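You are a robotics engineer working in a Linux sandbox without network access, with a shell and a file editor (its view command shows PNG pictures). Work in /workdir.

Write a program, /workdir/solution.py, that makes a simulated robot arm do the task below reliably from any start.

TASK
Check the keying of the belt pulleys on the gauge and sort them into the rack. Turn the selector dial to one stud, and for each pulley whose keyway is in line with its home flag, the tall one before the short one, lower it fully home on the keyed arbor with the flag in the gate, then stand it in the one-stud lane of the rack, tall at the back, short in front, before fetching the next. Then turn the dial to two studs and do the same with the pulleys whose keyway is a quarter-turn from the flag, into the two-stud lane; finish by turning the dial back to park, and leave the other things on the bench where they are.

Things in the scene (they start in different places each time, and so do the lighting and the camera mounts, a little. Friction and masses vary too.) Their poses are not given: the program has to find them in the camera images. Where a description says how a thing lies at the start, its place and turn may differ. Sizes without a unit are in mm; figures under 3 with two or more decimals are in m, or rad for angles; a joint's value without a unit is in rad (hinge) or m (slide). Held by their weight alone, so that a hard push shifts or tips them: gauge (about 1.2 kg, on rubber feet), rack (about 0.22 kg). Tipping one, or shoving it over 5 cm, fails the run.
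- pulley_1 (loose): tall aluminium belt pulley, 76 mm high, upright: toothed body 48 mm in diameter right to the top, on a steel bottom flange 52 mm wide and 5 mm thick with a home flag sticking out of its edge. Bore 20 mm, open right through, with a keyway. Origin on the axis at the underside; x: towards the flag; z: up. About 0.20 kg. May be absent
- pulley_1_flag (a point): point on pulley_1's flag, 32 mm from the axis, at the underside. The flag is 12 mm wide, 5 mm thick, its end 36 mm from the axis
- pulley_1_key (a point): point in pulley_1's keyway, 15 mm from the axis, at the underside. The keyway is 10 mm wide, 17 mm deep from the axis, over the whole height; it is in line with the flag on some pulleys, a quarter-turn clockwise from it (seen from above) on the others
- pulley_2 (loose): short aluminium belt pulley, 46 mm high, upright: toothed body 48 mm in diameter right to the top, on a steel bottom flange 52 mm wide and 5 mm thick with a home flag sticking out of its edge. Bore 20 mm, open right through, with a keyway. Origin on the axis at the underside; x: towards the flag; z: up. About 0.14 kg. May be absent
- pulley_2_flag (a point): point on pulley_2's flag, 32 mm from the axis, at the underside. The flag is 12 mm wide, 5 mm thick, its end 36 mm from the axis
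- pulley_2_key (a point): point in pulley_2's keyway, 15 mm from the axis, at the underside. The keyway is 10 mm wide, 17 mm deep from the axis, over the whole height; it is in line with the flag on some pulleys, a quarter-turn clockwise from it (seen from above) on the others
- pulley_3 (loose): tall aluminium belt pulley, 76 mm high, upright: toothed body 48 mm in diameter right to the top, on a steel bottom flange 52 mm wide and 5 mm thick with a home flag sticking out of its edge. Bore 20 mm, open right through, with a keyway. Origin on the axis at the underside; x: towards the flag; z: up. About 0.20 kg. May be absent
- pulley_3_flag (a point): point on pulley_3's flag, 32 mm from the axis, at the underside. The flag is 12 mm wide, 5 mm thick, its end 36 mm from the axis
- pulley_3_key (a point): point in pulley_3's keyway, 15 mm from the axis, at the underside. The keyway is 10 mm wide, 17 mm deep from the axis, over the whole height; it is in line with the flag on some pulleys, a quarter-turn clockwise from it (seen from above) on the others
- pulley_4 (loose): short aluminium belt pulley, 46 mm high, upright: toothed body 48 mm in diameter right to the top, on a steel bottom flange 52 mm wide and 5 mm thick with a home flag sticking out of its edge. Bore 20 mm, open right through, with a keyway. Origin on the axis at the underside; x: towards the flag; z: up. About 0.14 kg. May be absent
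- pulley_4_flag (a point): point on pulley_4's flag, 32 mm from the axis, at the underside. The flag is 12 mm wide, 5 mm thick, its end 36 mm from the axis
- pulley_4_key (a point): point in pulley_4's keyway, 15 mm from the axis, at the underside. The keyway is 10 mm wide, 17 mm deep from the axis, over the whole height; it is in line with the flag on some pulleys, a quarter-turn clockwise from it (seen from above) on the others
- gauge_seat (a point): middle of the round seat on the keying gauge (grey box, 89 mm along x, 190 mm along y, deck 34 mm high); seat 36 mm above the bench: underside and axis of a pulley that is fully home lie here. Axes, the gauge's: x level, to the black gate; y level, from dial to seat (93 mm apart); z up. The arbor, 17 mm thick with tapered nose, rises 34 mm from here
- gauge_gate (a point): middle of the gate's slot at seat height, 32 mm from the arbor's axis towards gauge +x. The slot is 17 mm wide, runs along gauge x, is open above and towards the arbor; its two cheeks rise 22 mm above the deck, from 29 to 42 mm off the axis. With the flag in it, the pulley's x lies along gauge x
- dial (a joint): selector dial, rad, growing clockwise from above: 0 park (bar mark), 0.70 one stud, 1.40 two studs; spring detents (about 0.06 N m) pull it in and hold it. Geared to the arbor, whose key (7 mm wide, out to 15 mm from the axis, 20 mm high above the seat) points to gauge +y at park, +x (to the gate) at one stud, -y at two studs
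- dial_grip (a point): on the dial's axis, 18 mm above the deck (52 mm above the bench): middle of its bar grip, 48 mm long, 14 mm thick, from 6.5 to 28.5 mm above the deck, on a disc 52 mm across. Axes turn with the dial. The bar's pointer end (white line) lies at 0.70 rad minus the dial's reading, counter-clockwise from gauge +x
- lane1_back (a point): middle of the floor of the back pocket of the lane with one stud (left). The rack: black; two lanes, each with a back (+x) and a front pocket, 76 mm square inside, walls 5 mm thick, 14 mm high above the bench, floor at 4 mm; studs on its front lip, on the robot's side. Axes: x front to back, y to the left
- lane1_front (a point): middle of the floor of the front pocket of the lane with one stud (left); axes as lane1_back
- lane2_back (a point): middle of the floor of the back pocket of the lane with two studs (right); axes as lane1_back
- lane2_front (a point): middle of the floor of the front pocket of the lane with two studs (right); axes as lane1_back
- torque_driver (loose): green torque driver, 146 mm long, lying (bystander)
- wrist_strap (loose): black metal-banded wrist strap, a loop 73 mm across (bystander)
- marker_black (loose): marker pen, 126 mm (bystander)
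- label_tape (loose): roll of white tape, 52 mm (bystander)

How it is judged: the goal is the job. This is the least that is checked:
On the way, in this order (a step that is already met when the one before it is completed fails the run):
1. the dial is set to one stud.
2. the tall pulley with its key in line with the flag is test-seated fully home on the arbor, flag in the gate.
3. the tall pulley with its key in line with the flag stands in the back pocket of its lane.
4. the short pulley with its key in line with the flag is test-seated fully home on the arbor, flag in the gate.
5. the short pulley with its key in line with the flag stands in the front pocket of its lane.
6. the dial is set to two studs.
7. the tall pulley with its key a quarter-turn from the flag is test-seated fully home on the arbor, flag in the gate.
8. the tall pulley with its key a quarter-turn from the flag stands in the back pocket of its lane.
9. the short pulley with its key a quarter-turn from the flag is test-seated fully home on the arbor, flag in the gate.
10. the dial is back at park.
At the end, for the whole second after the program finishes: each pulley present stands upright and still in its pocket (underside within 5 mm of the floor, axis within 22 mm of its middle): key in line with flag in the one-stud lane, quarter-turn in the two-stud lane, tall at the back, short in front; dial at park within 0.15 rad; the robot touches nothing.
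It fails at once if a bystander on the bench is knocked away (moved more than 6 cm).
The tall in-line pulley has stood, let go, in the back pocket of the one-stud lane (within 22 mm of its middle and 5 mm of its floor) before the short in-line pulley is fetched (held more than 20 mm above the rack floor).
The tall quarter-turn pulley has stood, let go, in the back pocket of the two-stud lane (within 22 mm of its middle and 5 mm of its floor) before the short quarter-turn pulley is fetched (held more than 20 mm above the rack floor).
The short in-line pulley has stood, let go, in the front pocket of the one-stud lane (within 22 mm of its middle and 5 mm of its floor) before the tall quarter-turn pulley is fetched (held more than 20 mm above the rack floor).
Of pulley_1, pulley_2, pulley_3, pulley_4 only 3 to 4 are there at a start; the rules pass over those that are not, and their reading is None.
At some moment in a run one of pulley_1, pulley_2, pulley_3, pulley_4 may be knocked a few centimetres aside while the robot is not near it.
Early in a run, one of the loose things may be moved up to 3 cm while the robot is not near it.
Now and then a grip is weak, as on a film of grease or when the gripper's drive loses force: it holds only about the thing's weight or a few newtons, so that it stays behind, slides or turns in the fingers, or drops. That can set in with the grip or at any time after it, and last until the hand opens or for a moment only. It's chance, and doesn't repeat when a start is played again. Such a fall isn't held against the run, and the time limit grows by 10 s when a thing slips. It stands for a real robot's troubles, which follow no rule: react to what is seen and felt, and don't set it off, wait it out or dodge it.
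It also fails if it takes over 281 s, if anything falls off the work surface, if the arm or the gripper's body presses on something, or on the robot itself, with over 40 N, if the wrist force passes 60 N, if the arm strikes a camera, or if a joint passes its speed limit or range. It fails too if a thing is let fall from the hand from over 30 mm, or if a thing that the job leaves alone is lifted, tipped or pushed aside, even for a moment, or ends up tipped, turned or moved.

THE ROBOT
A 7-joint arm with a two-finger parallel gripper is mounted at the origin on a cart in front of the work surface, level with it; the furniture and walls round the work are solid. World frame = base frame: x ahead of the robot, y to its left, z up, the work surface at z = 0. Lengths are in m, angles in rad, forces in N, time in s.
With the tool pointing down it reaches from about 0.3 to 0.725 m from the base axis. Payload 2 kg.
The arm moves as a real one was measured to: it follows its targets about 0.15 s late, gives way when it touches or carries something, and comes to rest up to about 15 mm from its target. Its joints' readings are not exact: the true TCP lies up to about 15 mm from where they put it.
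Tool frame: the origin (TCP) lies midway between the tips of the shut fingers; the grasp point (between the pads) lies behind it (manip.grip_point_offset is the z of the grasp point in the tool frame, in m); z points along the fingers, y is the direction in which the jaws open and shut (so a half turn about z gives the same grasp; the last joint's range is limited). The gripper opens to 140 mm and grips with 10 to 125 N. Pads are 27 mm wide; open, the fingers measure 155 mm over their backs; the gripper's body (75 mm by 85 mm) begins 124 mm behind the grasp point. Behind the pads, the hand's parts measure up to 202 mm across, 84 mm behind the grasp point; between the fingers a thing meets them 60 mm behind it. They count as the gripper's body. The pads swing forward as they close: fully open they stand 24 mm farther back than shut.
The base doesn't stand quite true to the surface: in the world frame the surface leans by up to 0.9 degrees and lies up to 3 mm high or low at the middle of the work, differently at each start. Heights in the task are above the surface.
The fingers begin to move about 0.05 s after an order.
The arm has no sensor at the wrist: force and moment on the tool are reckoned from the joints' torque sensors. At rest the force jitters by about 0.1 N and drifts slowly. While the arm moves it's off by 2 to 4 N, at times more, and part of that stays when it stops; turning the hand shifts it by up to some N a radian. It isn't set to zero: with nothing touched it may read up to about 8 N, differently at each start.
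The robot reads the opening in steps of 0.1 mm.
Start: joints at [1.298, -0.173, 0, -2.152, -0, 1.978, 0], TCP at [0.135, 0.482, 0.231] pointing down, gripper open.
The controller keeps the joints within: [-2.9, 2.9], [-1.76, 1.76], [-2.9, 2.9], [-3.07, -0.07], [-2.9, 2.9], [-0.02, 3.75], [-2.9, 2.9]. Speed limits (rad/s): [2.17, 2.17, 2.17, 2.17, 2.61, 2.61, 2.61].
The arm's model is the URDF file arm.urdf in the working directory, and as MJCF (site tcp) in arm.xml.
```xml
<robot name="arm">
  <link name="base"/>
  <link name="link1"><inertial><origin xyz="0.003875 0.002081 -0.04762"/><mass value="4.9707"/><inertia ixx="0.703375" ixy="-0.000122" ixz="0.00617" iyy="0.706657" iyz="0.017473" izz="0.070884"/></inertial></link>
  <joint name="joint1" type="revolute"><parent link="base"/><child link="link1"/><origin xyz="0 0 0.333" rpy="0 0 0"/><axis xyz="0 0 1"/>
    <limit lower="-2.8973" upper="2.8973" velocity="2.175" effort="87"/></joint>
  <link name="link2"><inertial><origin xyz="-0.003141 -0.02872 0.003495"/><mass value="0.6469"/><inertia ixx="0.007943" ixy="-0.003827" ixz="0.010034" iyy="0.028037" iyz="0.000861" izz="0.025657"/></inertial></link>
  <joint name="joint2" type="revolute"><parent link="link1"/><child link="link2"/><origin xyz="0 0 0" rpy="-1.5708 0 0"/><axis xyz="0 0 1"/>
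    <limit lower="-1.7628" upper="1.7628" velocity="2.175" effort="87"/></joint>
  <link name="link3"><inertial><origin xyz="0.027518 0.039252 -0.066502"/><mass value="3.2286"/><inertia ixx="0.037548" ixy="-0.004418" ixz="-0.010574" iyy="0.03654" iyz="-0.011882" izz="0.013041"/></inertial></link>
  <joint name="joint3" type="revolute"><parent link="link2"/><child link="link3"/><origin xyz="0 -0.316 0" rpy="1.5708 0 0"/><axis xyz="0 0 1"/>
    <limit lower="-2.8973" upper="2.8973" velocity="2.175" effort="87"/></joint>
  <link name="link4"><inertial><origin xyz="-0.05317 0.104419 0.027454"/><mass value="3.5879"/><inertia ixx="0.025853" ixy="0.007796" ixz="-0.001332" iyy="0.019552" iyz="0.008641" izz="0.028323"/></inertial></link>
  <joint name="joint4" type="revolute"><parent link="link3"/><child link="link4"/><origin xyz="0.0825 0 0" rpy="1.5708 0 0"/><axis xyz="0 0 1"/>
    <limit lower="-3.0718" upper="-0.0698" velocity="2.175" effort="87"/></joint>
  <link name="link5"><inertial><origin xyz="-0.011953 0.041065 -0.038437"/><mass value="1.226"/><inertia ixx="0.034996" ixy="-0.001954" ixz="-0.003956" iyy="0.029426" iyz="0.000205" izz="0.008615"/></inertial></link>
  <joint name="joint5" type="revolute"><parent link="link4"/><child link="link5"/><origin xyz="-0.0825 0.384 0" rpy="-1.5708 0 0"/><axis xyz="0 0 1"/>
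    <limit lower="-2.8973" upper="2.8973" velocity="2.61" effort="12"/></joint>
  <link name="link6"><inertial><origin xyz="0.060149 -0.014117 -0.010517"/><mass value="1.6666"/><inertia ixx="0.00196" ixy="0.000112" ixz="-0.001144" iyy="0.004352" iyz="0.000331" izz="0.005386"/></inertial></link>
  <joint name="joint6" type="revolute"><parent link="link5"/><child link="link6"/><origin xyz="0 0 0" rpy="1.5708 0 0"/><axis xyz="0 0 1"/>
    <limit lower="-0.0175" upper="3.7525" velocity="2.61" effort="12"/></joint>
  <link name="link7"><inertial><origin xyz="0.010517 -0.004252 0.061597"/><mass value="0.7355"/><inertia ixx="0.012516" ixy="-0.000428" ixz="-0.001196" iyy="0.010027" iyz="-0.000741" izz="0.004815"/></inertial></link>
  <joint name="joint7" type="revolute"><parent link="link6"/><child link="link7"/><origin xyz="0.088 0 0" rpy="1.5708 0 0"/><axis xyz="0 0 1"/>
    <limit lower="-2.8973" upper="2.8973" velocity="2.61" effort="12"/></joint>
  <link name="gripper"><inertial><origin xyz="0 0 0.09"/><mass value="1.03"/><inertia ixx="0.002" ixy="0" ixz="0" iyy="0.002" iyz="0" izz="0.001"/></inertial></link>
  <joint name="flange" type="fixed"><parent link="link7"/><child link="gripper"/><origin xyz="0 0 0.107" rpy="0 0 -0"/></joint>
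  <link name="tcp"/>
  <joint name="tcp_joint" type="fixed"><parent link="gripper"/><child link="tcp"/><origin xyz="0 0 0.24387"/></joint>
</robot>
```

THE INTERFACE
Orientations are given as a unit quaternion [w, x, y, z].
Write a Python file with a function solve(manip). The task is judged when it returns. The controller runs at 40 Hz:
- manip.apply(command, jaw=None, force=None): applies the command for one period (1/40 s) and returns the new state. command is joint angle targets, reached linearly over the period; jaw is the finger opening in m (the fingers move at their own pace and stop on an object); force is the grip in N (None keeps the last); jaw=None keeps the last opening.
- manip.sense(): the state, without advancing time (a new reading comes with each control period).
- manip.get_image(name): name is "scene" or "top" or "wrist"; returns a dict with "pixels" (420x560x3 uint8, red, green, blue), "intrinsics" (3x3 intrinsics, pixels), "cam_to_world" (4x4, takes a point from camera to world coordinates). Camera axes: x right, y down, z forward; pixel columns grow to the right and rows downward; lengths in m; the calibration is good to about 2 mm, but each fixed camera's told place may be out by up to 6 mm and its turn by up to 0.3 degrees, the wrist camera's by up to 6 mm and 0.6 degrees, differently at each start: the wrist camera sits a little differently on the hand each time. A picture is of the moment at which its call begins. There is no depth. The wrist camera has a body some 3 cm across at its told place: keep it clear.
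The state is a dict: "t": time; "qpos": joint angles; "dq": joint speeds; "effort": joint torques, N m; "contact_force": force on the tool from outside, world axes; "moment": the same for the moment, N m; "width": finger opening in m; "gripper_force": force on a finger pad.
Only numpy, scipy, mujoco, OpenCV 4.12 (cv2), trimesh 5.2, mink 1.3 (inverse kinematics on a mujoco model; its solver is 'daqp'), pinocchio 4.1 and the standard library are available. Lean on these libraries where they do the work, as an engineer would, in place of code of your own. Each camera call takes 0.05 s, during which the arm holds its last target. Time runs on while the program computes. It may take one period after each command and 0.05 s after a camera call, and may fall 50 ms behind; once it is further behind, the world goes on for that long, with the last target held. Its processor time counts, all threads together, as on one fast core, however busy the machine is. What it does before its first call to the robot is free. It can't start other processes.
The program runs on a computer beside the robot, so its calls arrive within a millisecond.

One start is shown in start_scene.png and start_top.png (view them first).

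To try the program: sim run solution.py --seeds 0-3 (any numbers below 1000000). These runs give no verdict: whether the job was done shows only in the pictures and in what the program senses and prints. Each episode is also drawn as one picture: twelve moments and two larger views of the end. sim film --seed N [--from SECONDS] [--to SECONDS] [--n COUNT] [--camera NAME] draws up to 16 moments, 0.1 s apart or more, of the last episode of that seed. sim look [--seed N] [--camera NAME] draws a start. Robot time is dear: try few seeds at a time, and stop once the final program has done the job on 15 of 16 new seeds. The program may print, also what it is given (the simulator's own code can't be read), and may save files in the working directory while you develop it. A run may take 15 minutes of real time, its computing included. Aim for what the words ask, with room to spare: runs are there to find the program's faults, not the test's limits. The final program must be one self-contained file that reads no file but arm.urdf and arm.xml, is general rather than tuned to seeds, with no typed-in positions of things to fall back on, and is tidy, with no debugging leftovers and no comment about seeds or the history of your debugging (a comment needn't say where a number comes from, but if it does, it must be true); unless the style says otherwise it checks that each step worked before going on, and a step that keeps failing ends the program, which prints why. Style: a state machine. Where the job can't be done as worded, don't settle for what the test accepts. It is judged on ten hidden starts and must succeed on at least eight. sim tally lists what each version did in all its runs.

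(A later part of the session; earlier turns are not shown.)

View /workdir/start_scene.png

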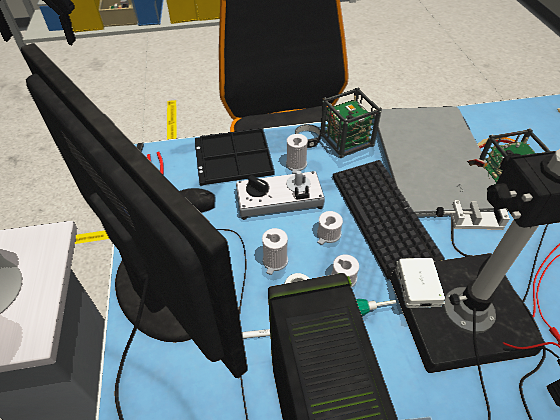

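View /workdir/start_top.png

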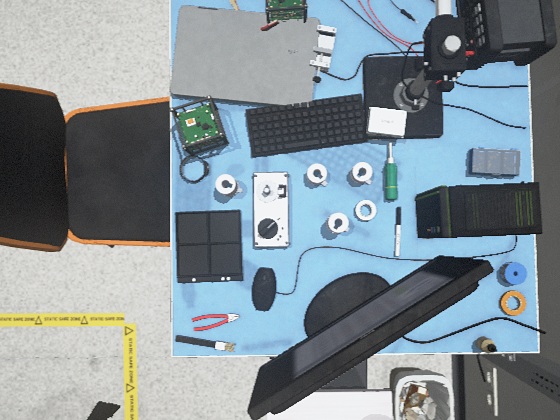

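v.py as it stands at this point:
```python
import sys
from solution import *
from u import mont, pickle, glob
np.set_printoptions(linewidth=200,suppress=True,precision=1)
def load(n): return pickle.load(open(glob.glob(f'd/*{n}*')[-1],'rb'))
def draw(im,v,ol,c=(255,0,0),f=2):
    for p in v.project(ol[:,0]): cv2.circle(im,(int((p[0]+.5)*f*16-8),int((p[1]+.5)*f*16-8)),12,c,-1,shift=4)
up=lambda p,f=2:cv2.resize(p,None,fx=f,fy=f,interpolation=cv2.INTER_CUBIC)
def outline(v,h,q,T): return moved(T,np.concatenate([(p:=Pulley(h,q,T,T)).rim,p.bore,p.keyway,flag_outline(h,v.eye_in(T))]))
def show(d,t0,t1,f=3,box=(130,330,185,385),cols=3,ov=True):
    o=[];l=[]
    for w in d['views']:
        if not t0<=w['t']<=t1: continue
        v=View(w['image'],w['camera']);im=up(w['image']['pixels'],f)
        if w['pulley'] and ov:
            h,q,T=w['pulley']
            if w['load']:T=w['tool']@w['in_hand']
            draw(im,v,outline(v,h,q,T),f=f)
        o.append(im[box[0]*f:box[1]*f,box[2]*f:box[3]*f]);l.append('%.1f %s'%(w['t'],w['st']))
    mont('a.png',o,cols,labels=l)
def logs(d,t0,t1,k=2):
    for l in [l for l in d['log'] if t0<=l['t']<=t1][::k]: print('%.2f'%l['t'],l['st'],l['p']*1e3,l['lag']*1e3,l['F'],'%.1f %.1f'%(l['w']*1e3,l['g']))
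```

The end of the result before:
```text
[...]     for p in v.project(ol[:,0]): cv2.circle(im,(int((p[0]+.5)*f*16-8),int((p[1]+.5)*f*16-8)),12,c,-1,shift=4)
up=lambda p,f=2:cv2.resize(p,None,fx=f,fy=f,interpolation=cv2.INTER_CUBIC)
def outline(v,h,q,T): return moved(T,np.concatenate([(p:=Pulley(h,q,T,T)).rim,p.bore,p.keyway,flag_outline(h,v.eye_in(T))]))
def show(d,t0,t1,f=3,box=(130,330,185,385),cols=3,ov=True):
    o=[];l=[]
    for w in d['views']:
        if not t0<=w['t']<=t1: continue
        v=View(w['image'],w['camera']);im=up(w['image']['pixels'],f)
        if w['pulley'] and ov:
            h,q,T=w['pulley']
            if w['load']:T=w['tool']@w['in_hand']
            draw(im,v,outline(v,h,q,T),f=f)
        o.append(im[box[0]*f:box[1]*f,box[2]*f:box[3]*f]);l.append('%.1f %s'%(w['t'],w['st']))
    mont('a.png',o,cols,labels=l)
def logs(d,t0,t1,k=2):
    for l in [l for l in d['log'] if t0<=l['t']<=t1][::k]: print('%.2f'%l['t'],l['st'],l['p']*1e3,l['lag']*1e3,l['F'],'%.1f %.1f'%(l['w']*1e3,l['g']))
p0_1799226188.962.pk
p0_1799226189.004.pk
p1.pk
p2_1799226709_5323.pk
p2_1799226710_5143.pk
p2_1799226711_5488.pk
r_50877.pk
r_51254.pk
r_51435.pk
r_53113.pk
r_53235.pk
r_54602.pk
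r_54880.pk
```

```bash
cd /workdir && sim run dev.py --seeds 111 2>&1
```

View /workdir/pics/look_14.png

```text
seed 111: ran (32.42 s, 5.58 s of it while the program computed)
  peaks (forces smoothed over 0.04 s; joint_speed as a share of its limit): {'wrist_N': 1.3, 'joint_speed': 0.6}
  printed:
              cand 0.93 0.51 0.54 [ 0.57 -0.08]
              cand 0.9 0.91 0.77 [ 0.67 -0.06]
              cand 0.89 0.74 0.78 [0.59 0.  ]
              cand 0.82 0.89 0.77 [0.67 0.04]
              dots 7
              dots 7
              dots 7
              dots 7
              dots 7
              kinds 1.79 3.92 1.58 2.95
              kinds 4.1 0 3.18 0
              kinds 2.64 2.01 3.82 2.64
      16.9 s  inspect_pulleys failed: 2 of 3 pulleys were made out
              cand 0.92 0.65 0.57 [ 0.56 -0.1 ]
              cand 0.9 0.91 0.75 [ 0.67 -0.06]
              cand 0.79 0.64 0.51 [0.66 0.04]
              cand 0.76 0.79 0.76 [ 0.57 -0.06]
      23.9 s  map_bench failed: fewer than three pulleys are to be seen
              cand 0.92 0.62 0.57 [ 0.56 -0.1 ]
              cand 0.9 0.91 0.75 [ 0.67 -0.06]
              cand 0.79 0.64 0.49 [0.66 0.04]
              cand 0.76 0.79 0.77 [ 0.57 -0.06]
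      25.9 s  map_bench failed: fewer than three pulleys are to be seen
              cand 0.92 0.66 0.56 [ 0.56 -0.1 ]
              cand 0.9 0.91 0.77 [ 0.67 -0.06]
              cand 0.79 0.65 0.52 [0.66 0.04]
              cand 0.76 0.78 0.77 [ 0.57 -0.06]
      28.0 s  map_bench failed: fewer than three pulleys are to be seen
              cand 0.92 0.66 0.58 [ 0.56 -0.1 ]
              cand 0.9 0.91 0.76 [ 0.67 -0.06]
              cand 0.79 0.63 0.52 [0.66 0.04]
              cand 0.76 0.79 0.76 [ 0.57 -0.06]
      30.0 s  giving up, as map_bench keeps failing: fewer than three pulleys are to be seen
    saved d/r_54037.pk offsets [ -3.   5.   8.  -5.  25.   3. -16.] tilt [-1.5  2. ]
seed 111 drawn, picture: /workdir/pics/film_33_111.png
1 run
```

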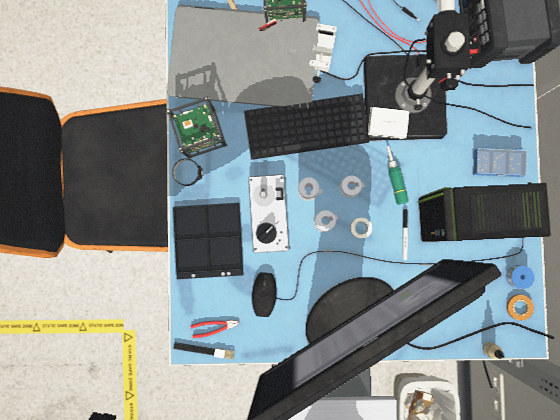

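```bash
cd /workdir && cat u.py; python - <<'E'
from v import *
d=load(54037)
o=[];l=[]
for w in d['views']:
    print(round(w['t'],1),w['st'])
tops=[w for w in d['views'] if w['st']=='map_bench'][:2]
for w in tops:
    v=View(w['image'],w['camera'])
    o.append(up(w['image']['pixels'][150:270,270:410],4));l.append('top %.1f'%w['t'])
    m=np.clip(v.metal[150:270,270:410]*1.2+40,0,255).astype(np.uint8)
    o.append(up(np.dstack([m]*3),4));l.append('metal')
for w in d['views']:
    if w['st']=='inspect_pulleys':
        im=np.zeros((480,560,3),np.uint8);im[:420]=w['image']['pixels'];o.append(im);l.append('%.1f'%w['t'])
mont('a.png',o,2,labels=l)
E
```

View /workdir/pics/a.png

```text
import numpy as np, cv2, pickle, glob
def ray(im,u,v):
    K=im['intrinsics'];T=im['cam_to_world']
    d=T[:3,:3]@np.linalg.solve(K,[u,v,1.]); return T[:3,3],d/np.linalg.norm(d)
def onz(im,u,v,z):
    o,d=ray(im,u,v); return o+d*(z-o[2])/d[2]
def tri(*obs):
    A=np.zeros((3,3));b=np.zeros(3)
    for im,u,v in obs:
        o,d=ray(im,u,v);P=np.eye(3)-np.outer(d,d);A+=P;b+=P@o
    p=np.linalg.solve(A,b)
    return p.round(3),[round(float(np.linalg.norm(np.cross(p-ray(*o)[0],ray(*o)[1]))),4) for o in obs]
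def save(name,px,f=2):
    cv2.imwrite('pics/'+name,cv2.resize(px[...,::-1],None,fx=f,fy=f,interpolation=cv2.INTER_CUBIC))
def mont(name,ims,cols=3,f=1,labels=None):
    ims=[cv2.resize(np.ascontiguousarray(i[...,::-1]),None,fx=f,fy=f,interpolation=cv2.INTER_CUBIC) for i in ims]
    if labels:
        for i,l in zip(ims,labels): cv2.putText(i,str(l),(4,16),0,.5,(0,0,255),1)
    while len(ims)%cols: ims.append(ims[0]*0)
    cv2.imwrite('pics/'+name,np.vstack([np.hstack(ims[i:i+cols]) for i in range(0,len(ims),cols)]))
0.0 map_bench
4.9 calibrate
6.5 calibrate
9.3 calibrate
10.6 calibrate
12.0 calibrate
14.2 inspect_pulleys
15.6 inspect_pulleys
16.9 inspect_pulleys
23.9 map_bench
25.9 map_bench
28.0 map_bench
30.0 map_bench
```

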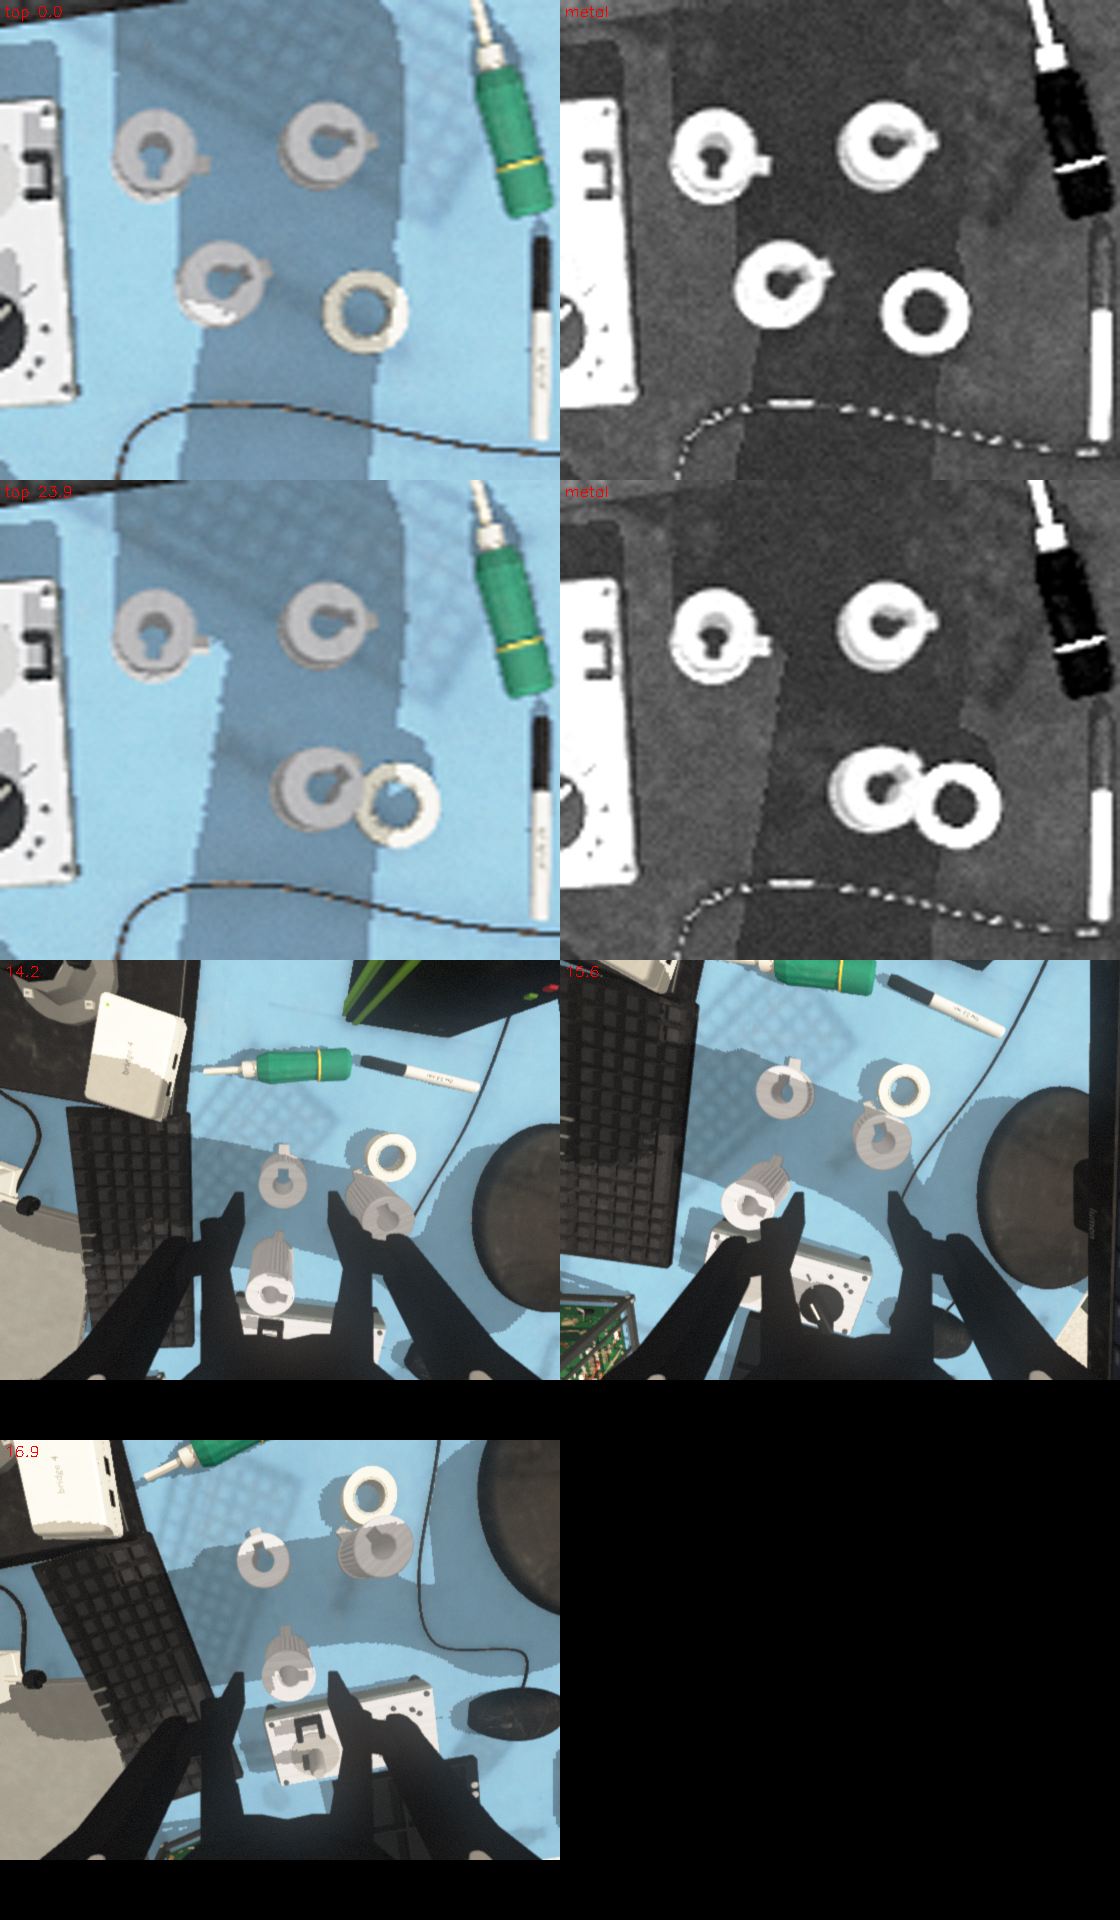

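```bash
cd /workdir && mkdir -p looks && time (for s in $(seq 200 239); do p=$(sim look --seed $s --camera top | awk '{print $2}'); cp $p looks/$s.png; done); ls looks | wc -l; python - <<'E'
from v import *
np.set_printoptions(precision=3)
for f in sorted(glob.glob('d/r_*')):
    w=pickle.load(open(f,'rb'))['views'][0]
    print(f,w['camera'][:3,3],w['camera'][:3,2],w['camera'][:3,0],w['image']['intrinsics'][0,0])
E
```

```text
40
d/r_50877.pk [0.509 0.066 1.397] [ 0.063  0.009 -0.998] [-0.02 -1.   -0.01] 547.2020204294311
d/r_51254.pk [0.513 0.071 1.392] [ 0.053  0.007 -0.999] [-0.012 -1.    -0.007] 547.2020204294311
d/r_51435.pk [0.514 0.063 1.399] [ 0.055  0.013 -0.998] [-0.029 -0.999 -0.015] 547.2020204294311
d/r_53113.pk [0.531 0.061 1.402] [ 0.039  0.007 -0.999] [ 0.024 -1.    -0.006] 547.2020204294311
d/r_53235.pk [0.532 0.085 1.378] [ 0.054  0.007 -0.998] [ 0.003 -1.    -0.007] 547.2020204294311
d/r_54037.pk [0.54  0.079 1.37 ] [ 0.05   0.008 -0.999] [-0.026 -1.    -0.01 ] 547.2020204294311
d/r_54602.pk [0.546 0.087 1.371] [ 0.048 -0.011 -0.999] [-0.033 -0.999  0.01 ] 547.2020204294311
d/r_54880.pk [0.549 0.086 1.372] [ 0.018 -0.007 -1.   ] [-0.019 -1.     0.007] 547.2020204294311

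real	1m55.077s
user	0m0.962s
sys	0m0.311s
```

```bash
cd /workdir && cat > t9.py <<'E'
from v import *
import time
np.set_printoptions(precision=2)
tops=[]
for f in sorted(glob.glob('d/r_*')):
    d=pickle.load(open(f,'rb'))
    for w in [w for w in d['views'] if w['st']=='map_bench'][:2]: tops.append((f[4:9],w['image']))
nom=tops[3][1]
for f in sorted(glob.glob('looks/*')):
    tops.append((f[6:9],dict(nom,pixels=cv2.imread(f)[...,::-1].copy())))
pickle.dump(tops,open('tops.pk','wb'))
h=(TALL+SHORT)/2; ring=ring_outline(h)
face=np.concatenate([arc((0,0),BODY_R,h,True),bore_outline(h),keyway_outline(h)])
for name,im in tops:
    v=View(im,im['cam_to_world'])
    g=v.search(v.metal,DECK,(.5,0),.45,np.arange(63)/10)[0][0];r=v.search(v.grey,RACK,(.5,0),.45,np.arange(-9,10)/12)[0][0]
    print(name,'%.2f %.2f'%(g,r),end=' |')
    for s,p in v.search(v.metal,ring,(.5,0),.45,count=8):
        if s<0.6: print(' (%.2f)'%s,end=''); break
        fit,q=v.refine(v.metal,ring,p,[3*MM,3*MM,0,0,0,0]);k,f=turn_scores(v,q,h)
        band=transform(p,np.concatenate([arc((0,0),r*MM,h,True)[:,0] for r in (12,14,16,18,20)]))
        solid=1-v.sample(np.float32(v.bench),v.project(band)[None]).mean()
        s2,p2=v.search(v.metal,face,p[:2,3],8*MM,TURNS[::3])[0]
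        fit2,q2=v.refine(v.metal,face,p2,[3*MM,3*MM,0,0,0,0.1]);k2,f2=turn_scores(v,q2,h)
        print(' [%.2f old %.2f sol %.2f new %.2f %.2f %.2f]'%(s,fit+k.max(),solid,s2,fit2,k2.max()),end='')
    print()
E
python t9.py
```

```text
50877 0.92 0.83 | [0.92 old 1.68 sol 1.00 new 0.92 0.89 0.81] [0.91 old 1.78 sol 0.96 new 0.94 0.94 0.84] [0.91 old 1.20 sol 0.86 new 0.88 0.64 0.59] [0.91 old 1.78 sol 0.96 new 0.93 0.96 0.82] [0.89 old 1.70 sol 0.96 new 0.91 0.85 0.86] [0.63 old 1.49 sol 1.00 new 0.71 0.81 0.75] (0.51)
51254 0.94 0.78 | [0.95 old 1.11 sol 0.85 new 0.91 0.63 0.56] [0.93 old 1.77 sol 0.99 new 0.95 0.96 0.83] [0.92 old 1.68 sol 0.96 new 0.93 0.83 0.83] [0.91 old 1.76 sol 0.96 new 0.93 0.93 0.84] [0.90 old 1.66 sol 1.00 new 0.93 0.92 0.77] (0.48)
53113 0.92 0.80 | [0.92 old 1.71 sol 1.00 new 0.93 0.94 0.79] [0.91 old 1.70 sol 1.00 new 0.92 0.91 0.79] [0.91 old 1.13 sol 0.83 new 0.90 0.60 0.55] [0.90 old 1.74 sol 0.95 new 0.92 0.88 0.87] (0.53)
54037 0.89 0.86 | [0.93 old 1.06 sol 0.86 new 0.90 0.59 0.54] [0.90 old 1.68 sol 1.00 new 0.89 0.90 0.77] [0.89 old 1.51 sol 0.99 new 0.89 0.74 0.77] [0.82 old 1.66 sol 0.94 new 0.83 0.89 0.77] (0.51)
54037 0.89 0.86 | [0.92 old 1.22 sol 0.87 new 0.90 0.70 0.57] [0.90 old 1.66 sol 1.00 new 0.89 0.90 0.75] [0.79 old 1.15 sol 1.00 new 0.78 0.89 0.75] [0.76 old 1.56 sol 1.00 new 0.75 0.80 0.77] (0.52)
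54602 0.92 0.90 | [0.92 old 1.80 sol 0.96 new 0.94 0.94 0.87] [0.92 old 1.71 sol 1.00 new 0.93 0.90 0.82] [0.91 old 1.67 sol 0.99 new 0.93 0.88 0.82] [0.89 old 1.61 sol 0.97 new 0.91 0.76 0.87] [0.81 old 1.15 sol 0.85 new 0.87 0.64 0.58] (0.48)
200 0.93 0.89 | [0.93 old 1.17 sol 0.84 new 0.90 0.64 0.57] [0.92 old 1.74 sol 0.98 new 0.94 0.97 0.79] [0.90 old 1.73 sol 0.96 new 0.92 0.88 0.85] [0.89 old 1.71 sol 0.95 new 0.91 0.90 0.80] [0.88 old 1.77 sol 0.94 new 0.91 0.94 0.84] (0.57)
201 0.93 0.89 | [0.95 old 1.24 sol 0.85 new 0.91 0.72 0.54] [0.93 old 1.72 sol 1.00 new 0.94 0.96 0.79] [0.91 old 1.80 sol 0.98 new 0.93 0.93 0.86] [0.90 old 1.71 sol 0.96 new 0.92 0.89 0.83] [0.89 old 1.69 sol 0.94 new 0.92 0.87 0.83] [0.70 old 0.87 sol 0.76 new 0.74 0.36 0.57] (0.51)
202 0.94 0.86 | [0.95 old 1.15 sol 0.86 new 0.91 0.63 0.56] [0.94 old 1.73 sol 1.00 new 0.94 0.93 0.82] [0.92 old 1.74 sol 0.96 new 0.95 0.91 0.86] [0.92 old 1.73 sol 0.99 new 0.94 0.91 0.85] [0.91 old 1.72 sol 0.95 new 0.93 0.92 0.81] (0.59)
203 0.92 0.83 | [0.95 old 1.17 sol 0.90 new 0.91 0.64 0.55] [0.94 old 1.60 sol 0.98 new 0.95 0.81 0.82] [0.93 old 1.74 sol 1.00 new 0.93 0.96 0.79] [0.92 old 1.71 sol 0.99 new 0.93 0.92 0.80] [0.92 old 1.79 sol 0.97 new 0.94 0.93 0.86] (0.59)
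204 0.90 0.87 | [0.94 old 1.17 sol 0.86 new 0.91 0.61 0.58] [0.92 old 1.73 sol 0.97 new 0.94 0.93 0.84] [0.92 old 1.62 sol 0.97 new 0.93 0.81 0.85] [0.92 old 1.70 sol 0.97 new 0.93 0.90 0.82] [0.91 old 1.73 sol 1.00 new 0.93 0.92 0.83] (0.49)
205 0.92 0.87 | [0.94 old 1.15 sol 0.87 new 0.91 0.64 0.57] [0.91 old 1.72 sol 1.00 new 0.91 0.92 0.80] [0.90 old 1.64 sol 1.00 new 0.90 0.91 0.73] [0.84 old 1.63 sol 0.95 new 0.86 0.87 0.78] (0.48)
206 0.91 0.86 | [0.95 old 1.20 sol 0.90 new 0.91 0.69 0.56] [0.92 old 1.73 sol 0.99 new 0.94 0.89 0.85] [0.92 old 1.73 sol 1.00 new 0.93 0.92 0.85] [0.92 old 1.78 sol 0.97 new 0.94 0.94 0.84] [0.91 old 1.70 sol 0.96 new 0.94 0.87 0.84] [0.76 old 0.93 sol 0.83 new 0.76 0.39 0.51] (0.47)
207 0.95 0.89 | [0.95 old 1.17 sol 0.89 new 0.91 0.66 0.55] [0.94 old 1.77 sol 1.00 new 0.94 0.97 0.80] [0.92 old 1.72 sol 0.96 new 0.94 0.91 0.82] [0.92 old 1.76 sol 1.00 new 0.93 0.95 0.82] [0.91 old 1.75 sol 0.98 new 0.92 0.94 0.84] (0.49)
208 0.94 0.86 | [0.95 old 1.21 sol 0.87 new 0.91 0.68 0.56] [0.93 old 1.72 sol 1.00 new 0.94 0.97 0.78] [0.93 old 1.78 sol 0.96 new 0.93 0.95 0.83] [0.92 old 1.72 sol 0.98 new 0.94 0.90 0.84] [0.92 old 1.67 sol 0.97 new 0.94 0.87 0.83] [0.73 old 0.89 sol 0.79 new 0.76 0.39 0.48] (0.47)
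209 0.94 0.90 | [0.94 old 1.09 sol 0.84 new 0.91 0.57 0.54] [0.93 old 1.71 sol 1.00 new 0.94 0.95 0.80] [0.91 old 1.74 sol 0.94 new 0.93 0.96 0.81] [0.91 old 1.76 sol 0.97 new 0.93 0.92 0.85] [0.89 old 1.65 sol 1.00 new 0.90 0.93 0.76] (0.56)
210 0.93 0.91 | [0.95 old 1.19 sol 0.87 new 0.91 0.67 0.56] [0.93 old 1.69 sol 1.00 new 0.93 0.95 0.82] [0.91 old 1.75 sol 0.96 new 0.93 0.94 0.82] [0.91 old 1.64 sol 0.97 new 0.93 0.81 0.83] [0.90 old 1.74 sol 0.98 new 0.92 0.93 0.80] [0.63 old 1.59 sol 1.00 new 0.70 0.84 0.80] [0.61 old 0.95 sol 0.79 new 0.68 0.35 0.54] (0.50)
211 0.95 0.83 | [0.95 old 1.22 sol 0.90 new 0.92 0.69 0.58] [0.94 old 1.72 sol 1.00 new 0.94 0.94 0.82] [0.92 old 1.67 sol 0.99 new 0.93 0.90 0.81] [0.91 old 1.68 sol 0.97 new 0.93 0.91 0.80] [0.90 old 1.79 sol 0.98 new 0.93 0.97 0.85] [0.65 old 0.93 sol 0.81 new 0.70 0.41 0.48] (0.48)
212 0.93 0.86 | [0.95 old 1.19 sol 0.90 new 0.92 0.64 0.56] [0.93 old 1.77 sol 1.00 new 0.94 0.96 0.83] [0.91 old 1.75 sol 0.98 new 0.92 0.94 0.82] [0.91 old 1.72 sol 1.00 new 0.92 0.94 0.82] (0.53)
213 0.92 0.85 | [0.94 old 1.15 sol 0.89 new 0.91 0.67 0.56] [0.92 old 1.73 sol 0.98 new 0.94 0.95 0.80] [0.91 old 1.71 sol 0.98 new 0.92 0.94 0.81] [0.90 old 1.76 sol 0.95 new 0.92 0.97 0.80] [0.89 old 1.75 sol 1.00 new 0.91 0.95 0.82] [0.63 old 1.52 sol 1.00 new 0.72 0.80 0.78] (0.46)
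214 0.92 0.85 | [0.93 old 1.16 sol 0.87 new 0.89 0.63 0.55] [0.93 old 1.81 sol 1.00 new 0.95 0.96 0.88] [0.91 old 1.74 sol 0.97 new 0.93 0.94 0.85] [0.90 old 1.74 sol 0.96 new 0.92 0.93 0.81] [0.89 old 1.66 sol 0.98 new 0.90 0.87 0.83] (0.54)
215 0.91 0.86 | [0.95 old 1.09 sol 0.90 new 0.91 0.61 0.56] [0.93 old 1.76 sol 0.99 new 0.94 0.90 0.85] [0.92 old 1.71 sol 1.00 new 0.94 0.88 0.85] [0.92 old 1.67 sol 0.98 new 0.92 0.83 0.81] [0.91 old 1.74 sol 0.97 new 0.93 0.90 0.86] (0.48)
216 0.95 0.83 | [0.95 old 1.19 sol 0.89 new 0.91 0.67 0.55] [0.93 old 1.78 sol 0.98 new 0.94 0.94 0.85] [0.93 old 1.69 sol 0.99 new 0.94 0.89 0.82] [0.91 old 1.73 sol 0.98 new 0.92 0.91 0.82] (0.49)
217 0.95 0.87 | [0.94 old 1.19 sol 0.84 new 0.91 0.68 0.57] [0.93 old 1.75 sol 0.98 new 0.93 0.94 0.84] [0.92 old 1.76 sol 0.97 new 0.94 0.92 0.84] [0.92 old 1.77 sol 0.95 new 0.95 0.96 0.83] [0.92 old 1.78 sol 0.97 new 0.94 0.94 0.85] [0.79 old 0.90 sol 0.78 new 0.80 0.34 0.54] (0.46)
218 0.94 0.86 | [0.96 old 1.18 sol 0.89 new 0.91 0.66 0.54] [0.93 old 1.70 sol 0.99 new 0.94 0.91 0.82] [0.93 old 1.76 sol 0.97 new 0.95 0.96 0.82] [0.92 old 1.76 sol 0.99 new 0.94 0.98 0.82] (0.56)
219 0.91 0.85 | [0.93 old 1.22 sol 0.85 new 0.90 0.70 0.55] [0.92 old 1.79 sol 0.99 new 0.94 0.95 0.85] [0.92 old 1.67 sol 1.00 new 0.93 0.92 0.80] [0.88 old 1.77 sol 0.96 new 0.91 0.91 0.86] [0.71 old 0.92 sol 0.78 new 0.77 0.34 0.61] (0.54)
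220 0.93 0.88 | [0.95 old 1.19 sol 0.91 new 0.91 0.69 0.57] [0.93 old 1.75 sol 1.00 new 0.94 0.91 0.83] [0.92 old 1.74 sol 0.99 new 0.93 0.89 0.84] [0.91 old 1.76 sol 0.98 new 0.92 0.92 0.84] [0.65 old 0.86 sol 0.79 new 0.65 0.34 0.59] (0.45)
221 0.91 0.82 | [0.95 old 1.22 sol 0.86 new 0.92 0.70 0.57] [0.93 old 1.78 sol 0.99 new 0.94 0.98 0.81] [0.92 old 1.67 sol 0.98 new 0.93 0.89 0.83] [0.91 old 1.70 sol 0.97 new 0.93 0.90 0.83] [0.77 old 0.98 sol 0.80 new 0.78 0.36 0.54] (0.51)
222 0.91 0.86 | [0.95 old 1.17 sol 0.84 new 0.91 0.67 0.55] [0.93 old 1.79 sol 0.98 new 0.94 0.99 0.82] [0.93 old 1.78 sol 0.96 new 0.94 0.95 0.83] [0.92 old 1.75 sol 0.98 new 0.94 0.96 0.81] [0.92 old 1.73 sol 0.95 new 0.94 0.94 0.80] [0.61 old 0.96 sol 0.75 new 0.62 0.35 0.56] (0.49)
223 0.93 0.77 | [0.96 old 1.18 sol 0.90 new 0.91 0.69 0.55] [0.93 old 1.72 sol 0.99 new 0.94 0.93 0.82] [0.92 old 1.77 sol 0.98 new 0.94 0.88 0.90] [0.91 old 1.78 sol 1.00 new 0.93 0.93 0.86] [0.91 old 1.67 sol 0.98 new 0.93 0.90 0.82] (0.51)
224 0.93 0.86 | [0.94 old 1.12 sol 0.88 new 0.90 0.62 0.55] [0.92 old 1.75 sol 1.00 new 0.94 0.96 0.81] [0.92 old 1.74 sol 1.00 new 0.92 0.97 0.80] [0.91 old 1.78 sol 0.96 new 0.94 0.94 0.86] [0.91 old 1.73 sol 0.99 new 0.93 0.92 0.83] (0.53)
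225 0.93 0.87 | [0.95 old 1.17 sol 0.87 new 0.91 0.66 0.54] [0.92 old 1.78 sol 0.96 new 0.94 0.95 0.85] [0.91 old 1.75 sol 0.96 new 0.93 0.92 0.83] [0.91 old 1.71 sol 0.97 new 0.93 0.94 0.80] [0.90 old 1.63 sol 0.99 new 0.91 0.86 0.79] (0.59)
226 0.93 0.84 | [0.95 old 1.20 sol 0.92 new 0.90 0.67 0.54] [0.92 old 1.74 sol 1.00 new 0.94 0.94 0.81] [0.90 old 1.61 sol 1.00 new 0.90 0.82 0.81] [0.90 old 1.64 sol 1.00 new 0.90 0.84 0.83] (0.59)
227 0.95 0.83 | [0.95 old 1.16 sol 0.87 new 0.91 0.67 0.55] [0.93 old 1.72 sol 1.00 new 0.93 0.97 0.79] [0.93 old 1.76 sol 1.00 new 0.94 0.97 0.80] [0.93 old 1.75 sol 0.99 new 0.94 0.94 0.81] [0.91 old 1.71 sol 0.95 new 0.93 0.90 0.83] [0.64 old 0.96 sol 0.77 new 0.68 0.41 0.50] (0.48)
228 0.94 0.89 | [0.95 old 1.16 sol 0.87 new 0.91 0.59 0.57] [0.92 old 1.72 sol 1.00 new 0.93 0.94 0.79] [0.92 old 1.72 sol 0.97 new 0.93 0.91 0.83] [0.92 old 1.76 sol 0.97 new 0.94 0.96 0.81] [0.91 old 1.74 sol 0.98 new 0.92 0.89 0.86] (0.48)
229 0.94 0.82 | [0.95 old 1.12 sol 0.89 new 0.91 0.62 0.56] [0.92 old 1.59 sol 1.00 new 0.92 0.80 0.85] [0.91 old 1.64 sol 1.00 new 0.92 0.86 0.81] [0.89 old 1.66 sol 0.99 new 0.92 0.82 0.85] (0.49)
230 0.93 0.87 | [0.93 old 1.70 sol 0.99 new 0.94 0.93 0.79] [0.93 old 1.17 sol 0.87 new 0.90 0.63 0.57] [0.93 old 1.73 sol 1.00 new 0.94 0.97 0.77] [0.92 old 1.74 sol 1.00 new 0.93 0.94 0.83] [0.91 old 1.73 sol 0.97 new 0.93 0.93 0.82] (0.49)
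231 0.94 0.88 | [0.95 old 1.18 sol 0.88 new 0.91 0.67 0.57] [0.92 old 1.74 sol 1.00 new 0.93 0.92 0.83] [0.92 old 1.76 sol 0.96 new 0.94 0.92 0.86] [0.92 old 1.76 sol 0.98 new 0.94 0.94 0.83] (0.54)
232 0.93 0.87 | [0.93 old 1.21 sol 0.86 new 0.91 0.69 0.58] [0.93 old 1.80 sol 0.99 new 0.94 0.97 0.84] [0.91 old 1.74 sol 0.98 new 0.93 0.92 0.83] [0.91 old 1.66 sol 0.98 new 0.91 0.86 0.81] [0.89 old 1.63 sol 0.97 new 0.91 0.82 0.83] (0.53)
233 0.93 0.85 | [0.94 old 1.10 sol 0.85 new 0.90 0.58 0.54] [0.93 old 1.75 sol 0.98 new 0.94 0.94 0.81] [0.92 old 1.70 sol 1.00 new 0.94 0.93 0.80] [0.92 old 1.69 sol 1.00 new 0.93 0.93 0.76] [0.91 old 1.70 sol 0.96 new 0.93 0.85 0.85] (0.51)
234 0.91 0.90 | [0.95 old 1.13 sol 0.89 new 0.91 0.61 0.58] [0.92 old 1.67 sol 1.00 new 0.93 0.84 0.85] [0.92 old 1.69 sol 1.00 new 0.93 0.83 0.85] [0.92 old 1.69 sol 0.99 new 0.94 0.88 0.83] [0.91 old 1.71 sol 0.98 new 0.93 0.89 0.85] (0.53)
235 0.94 0.89 | [0.93 old 1.17 sol 0.87 new 0.91 0.64 0.54] [0.93 old 1.73 sol 1.00 new 0.94 0.96 0.80] [0.93 old 1.71 sol 0.96 new 0.94 0.90 0.82] [0.92 old 1.67 sol 1.00 new 0.93 0.97 0.73] [0.91 old 1.81 sol 0.96 new 0.92 0.97 0.84] (0.59)
236 0.88 0.88 | [0.93 old 1.76 sol 1.00 new 0.94 0.95 0.82] [0.93 old 1.23 sol 0.89 new 0.90 0.70 0.54] [0.91 old 1.73 sol 1.00 new 0.93 0.92 0.84] [0.90 old 1.72 sol 0.98 new 0.92 0.88 0.88] [0.88 old 1.74 sol 0.97 new 0.91 0.88 0.88] [0.62 old 0.90 sol 0.76 new 0.68 0.35 0.56] (0.52)
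237 0.95 0.87 | [0.94 old 1.08 sol 0.87 new 0.90 0.57 0.56] [0.94 old 1.73 sol 1.00 new 0.94 0.89 0.84] [0.93 old 1.69 sol 1.00 new 0.94 0.91 0.79] [0.92 old 1.61 sol 1.00 new 0.93 0.92 0.74] [0.92 old 1.67 sol 0.96 new 0.94 0.81 0.87] (0.47)
238 0.92 0.88 | [0.95 old 1.12 sol 0.82 new 0.91 0.61 0.57] [0.92 old 1.67 sol 0.99 new 0.94 0.83 0.86] [0.91 old 1.74 sol 0.97 new 0.93 0.95 0.80] [0.91 old 1.76 sol 0.98 new 0.93 0.96 0.83] [0.91 old 1.76 sol 0.98 new 0.91 0.94 0.82] (0.50)
239 0.90 0.88 | [0.93 old 1.72 sol 0.96 new 0.94 0.95 0.78] [0.93 old 1.22 sol 0.90 new 0.90 0.69 0.56] [0.92 old 1.79 sol 0.96 new 0.95 0.97 0.82] [0.92 old 1.81 sol 1.00 new 0.95 0.98 0.84] [0.90 old 1.70 sol 0.98 new 0.92 0.90 0.85] (0.48)
```

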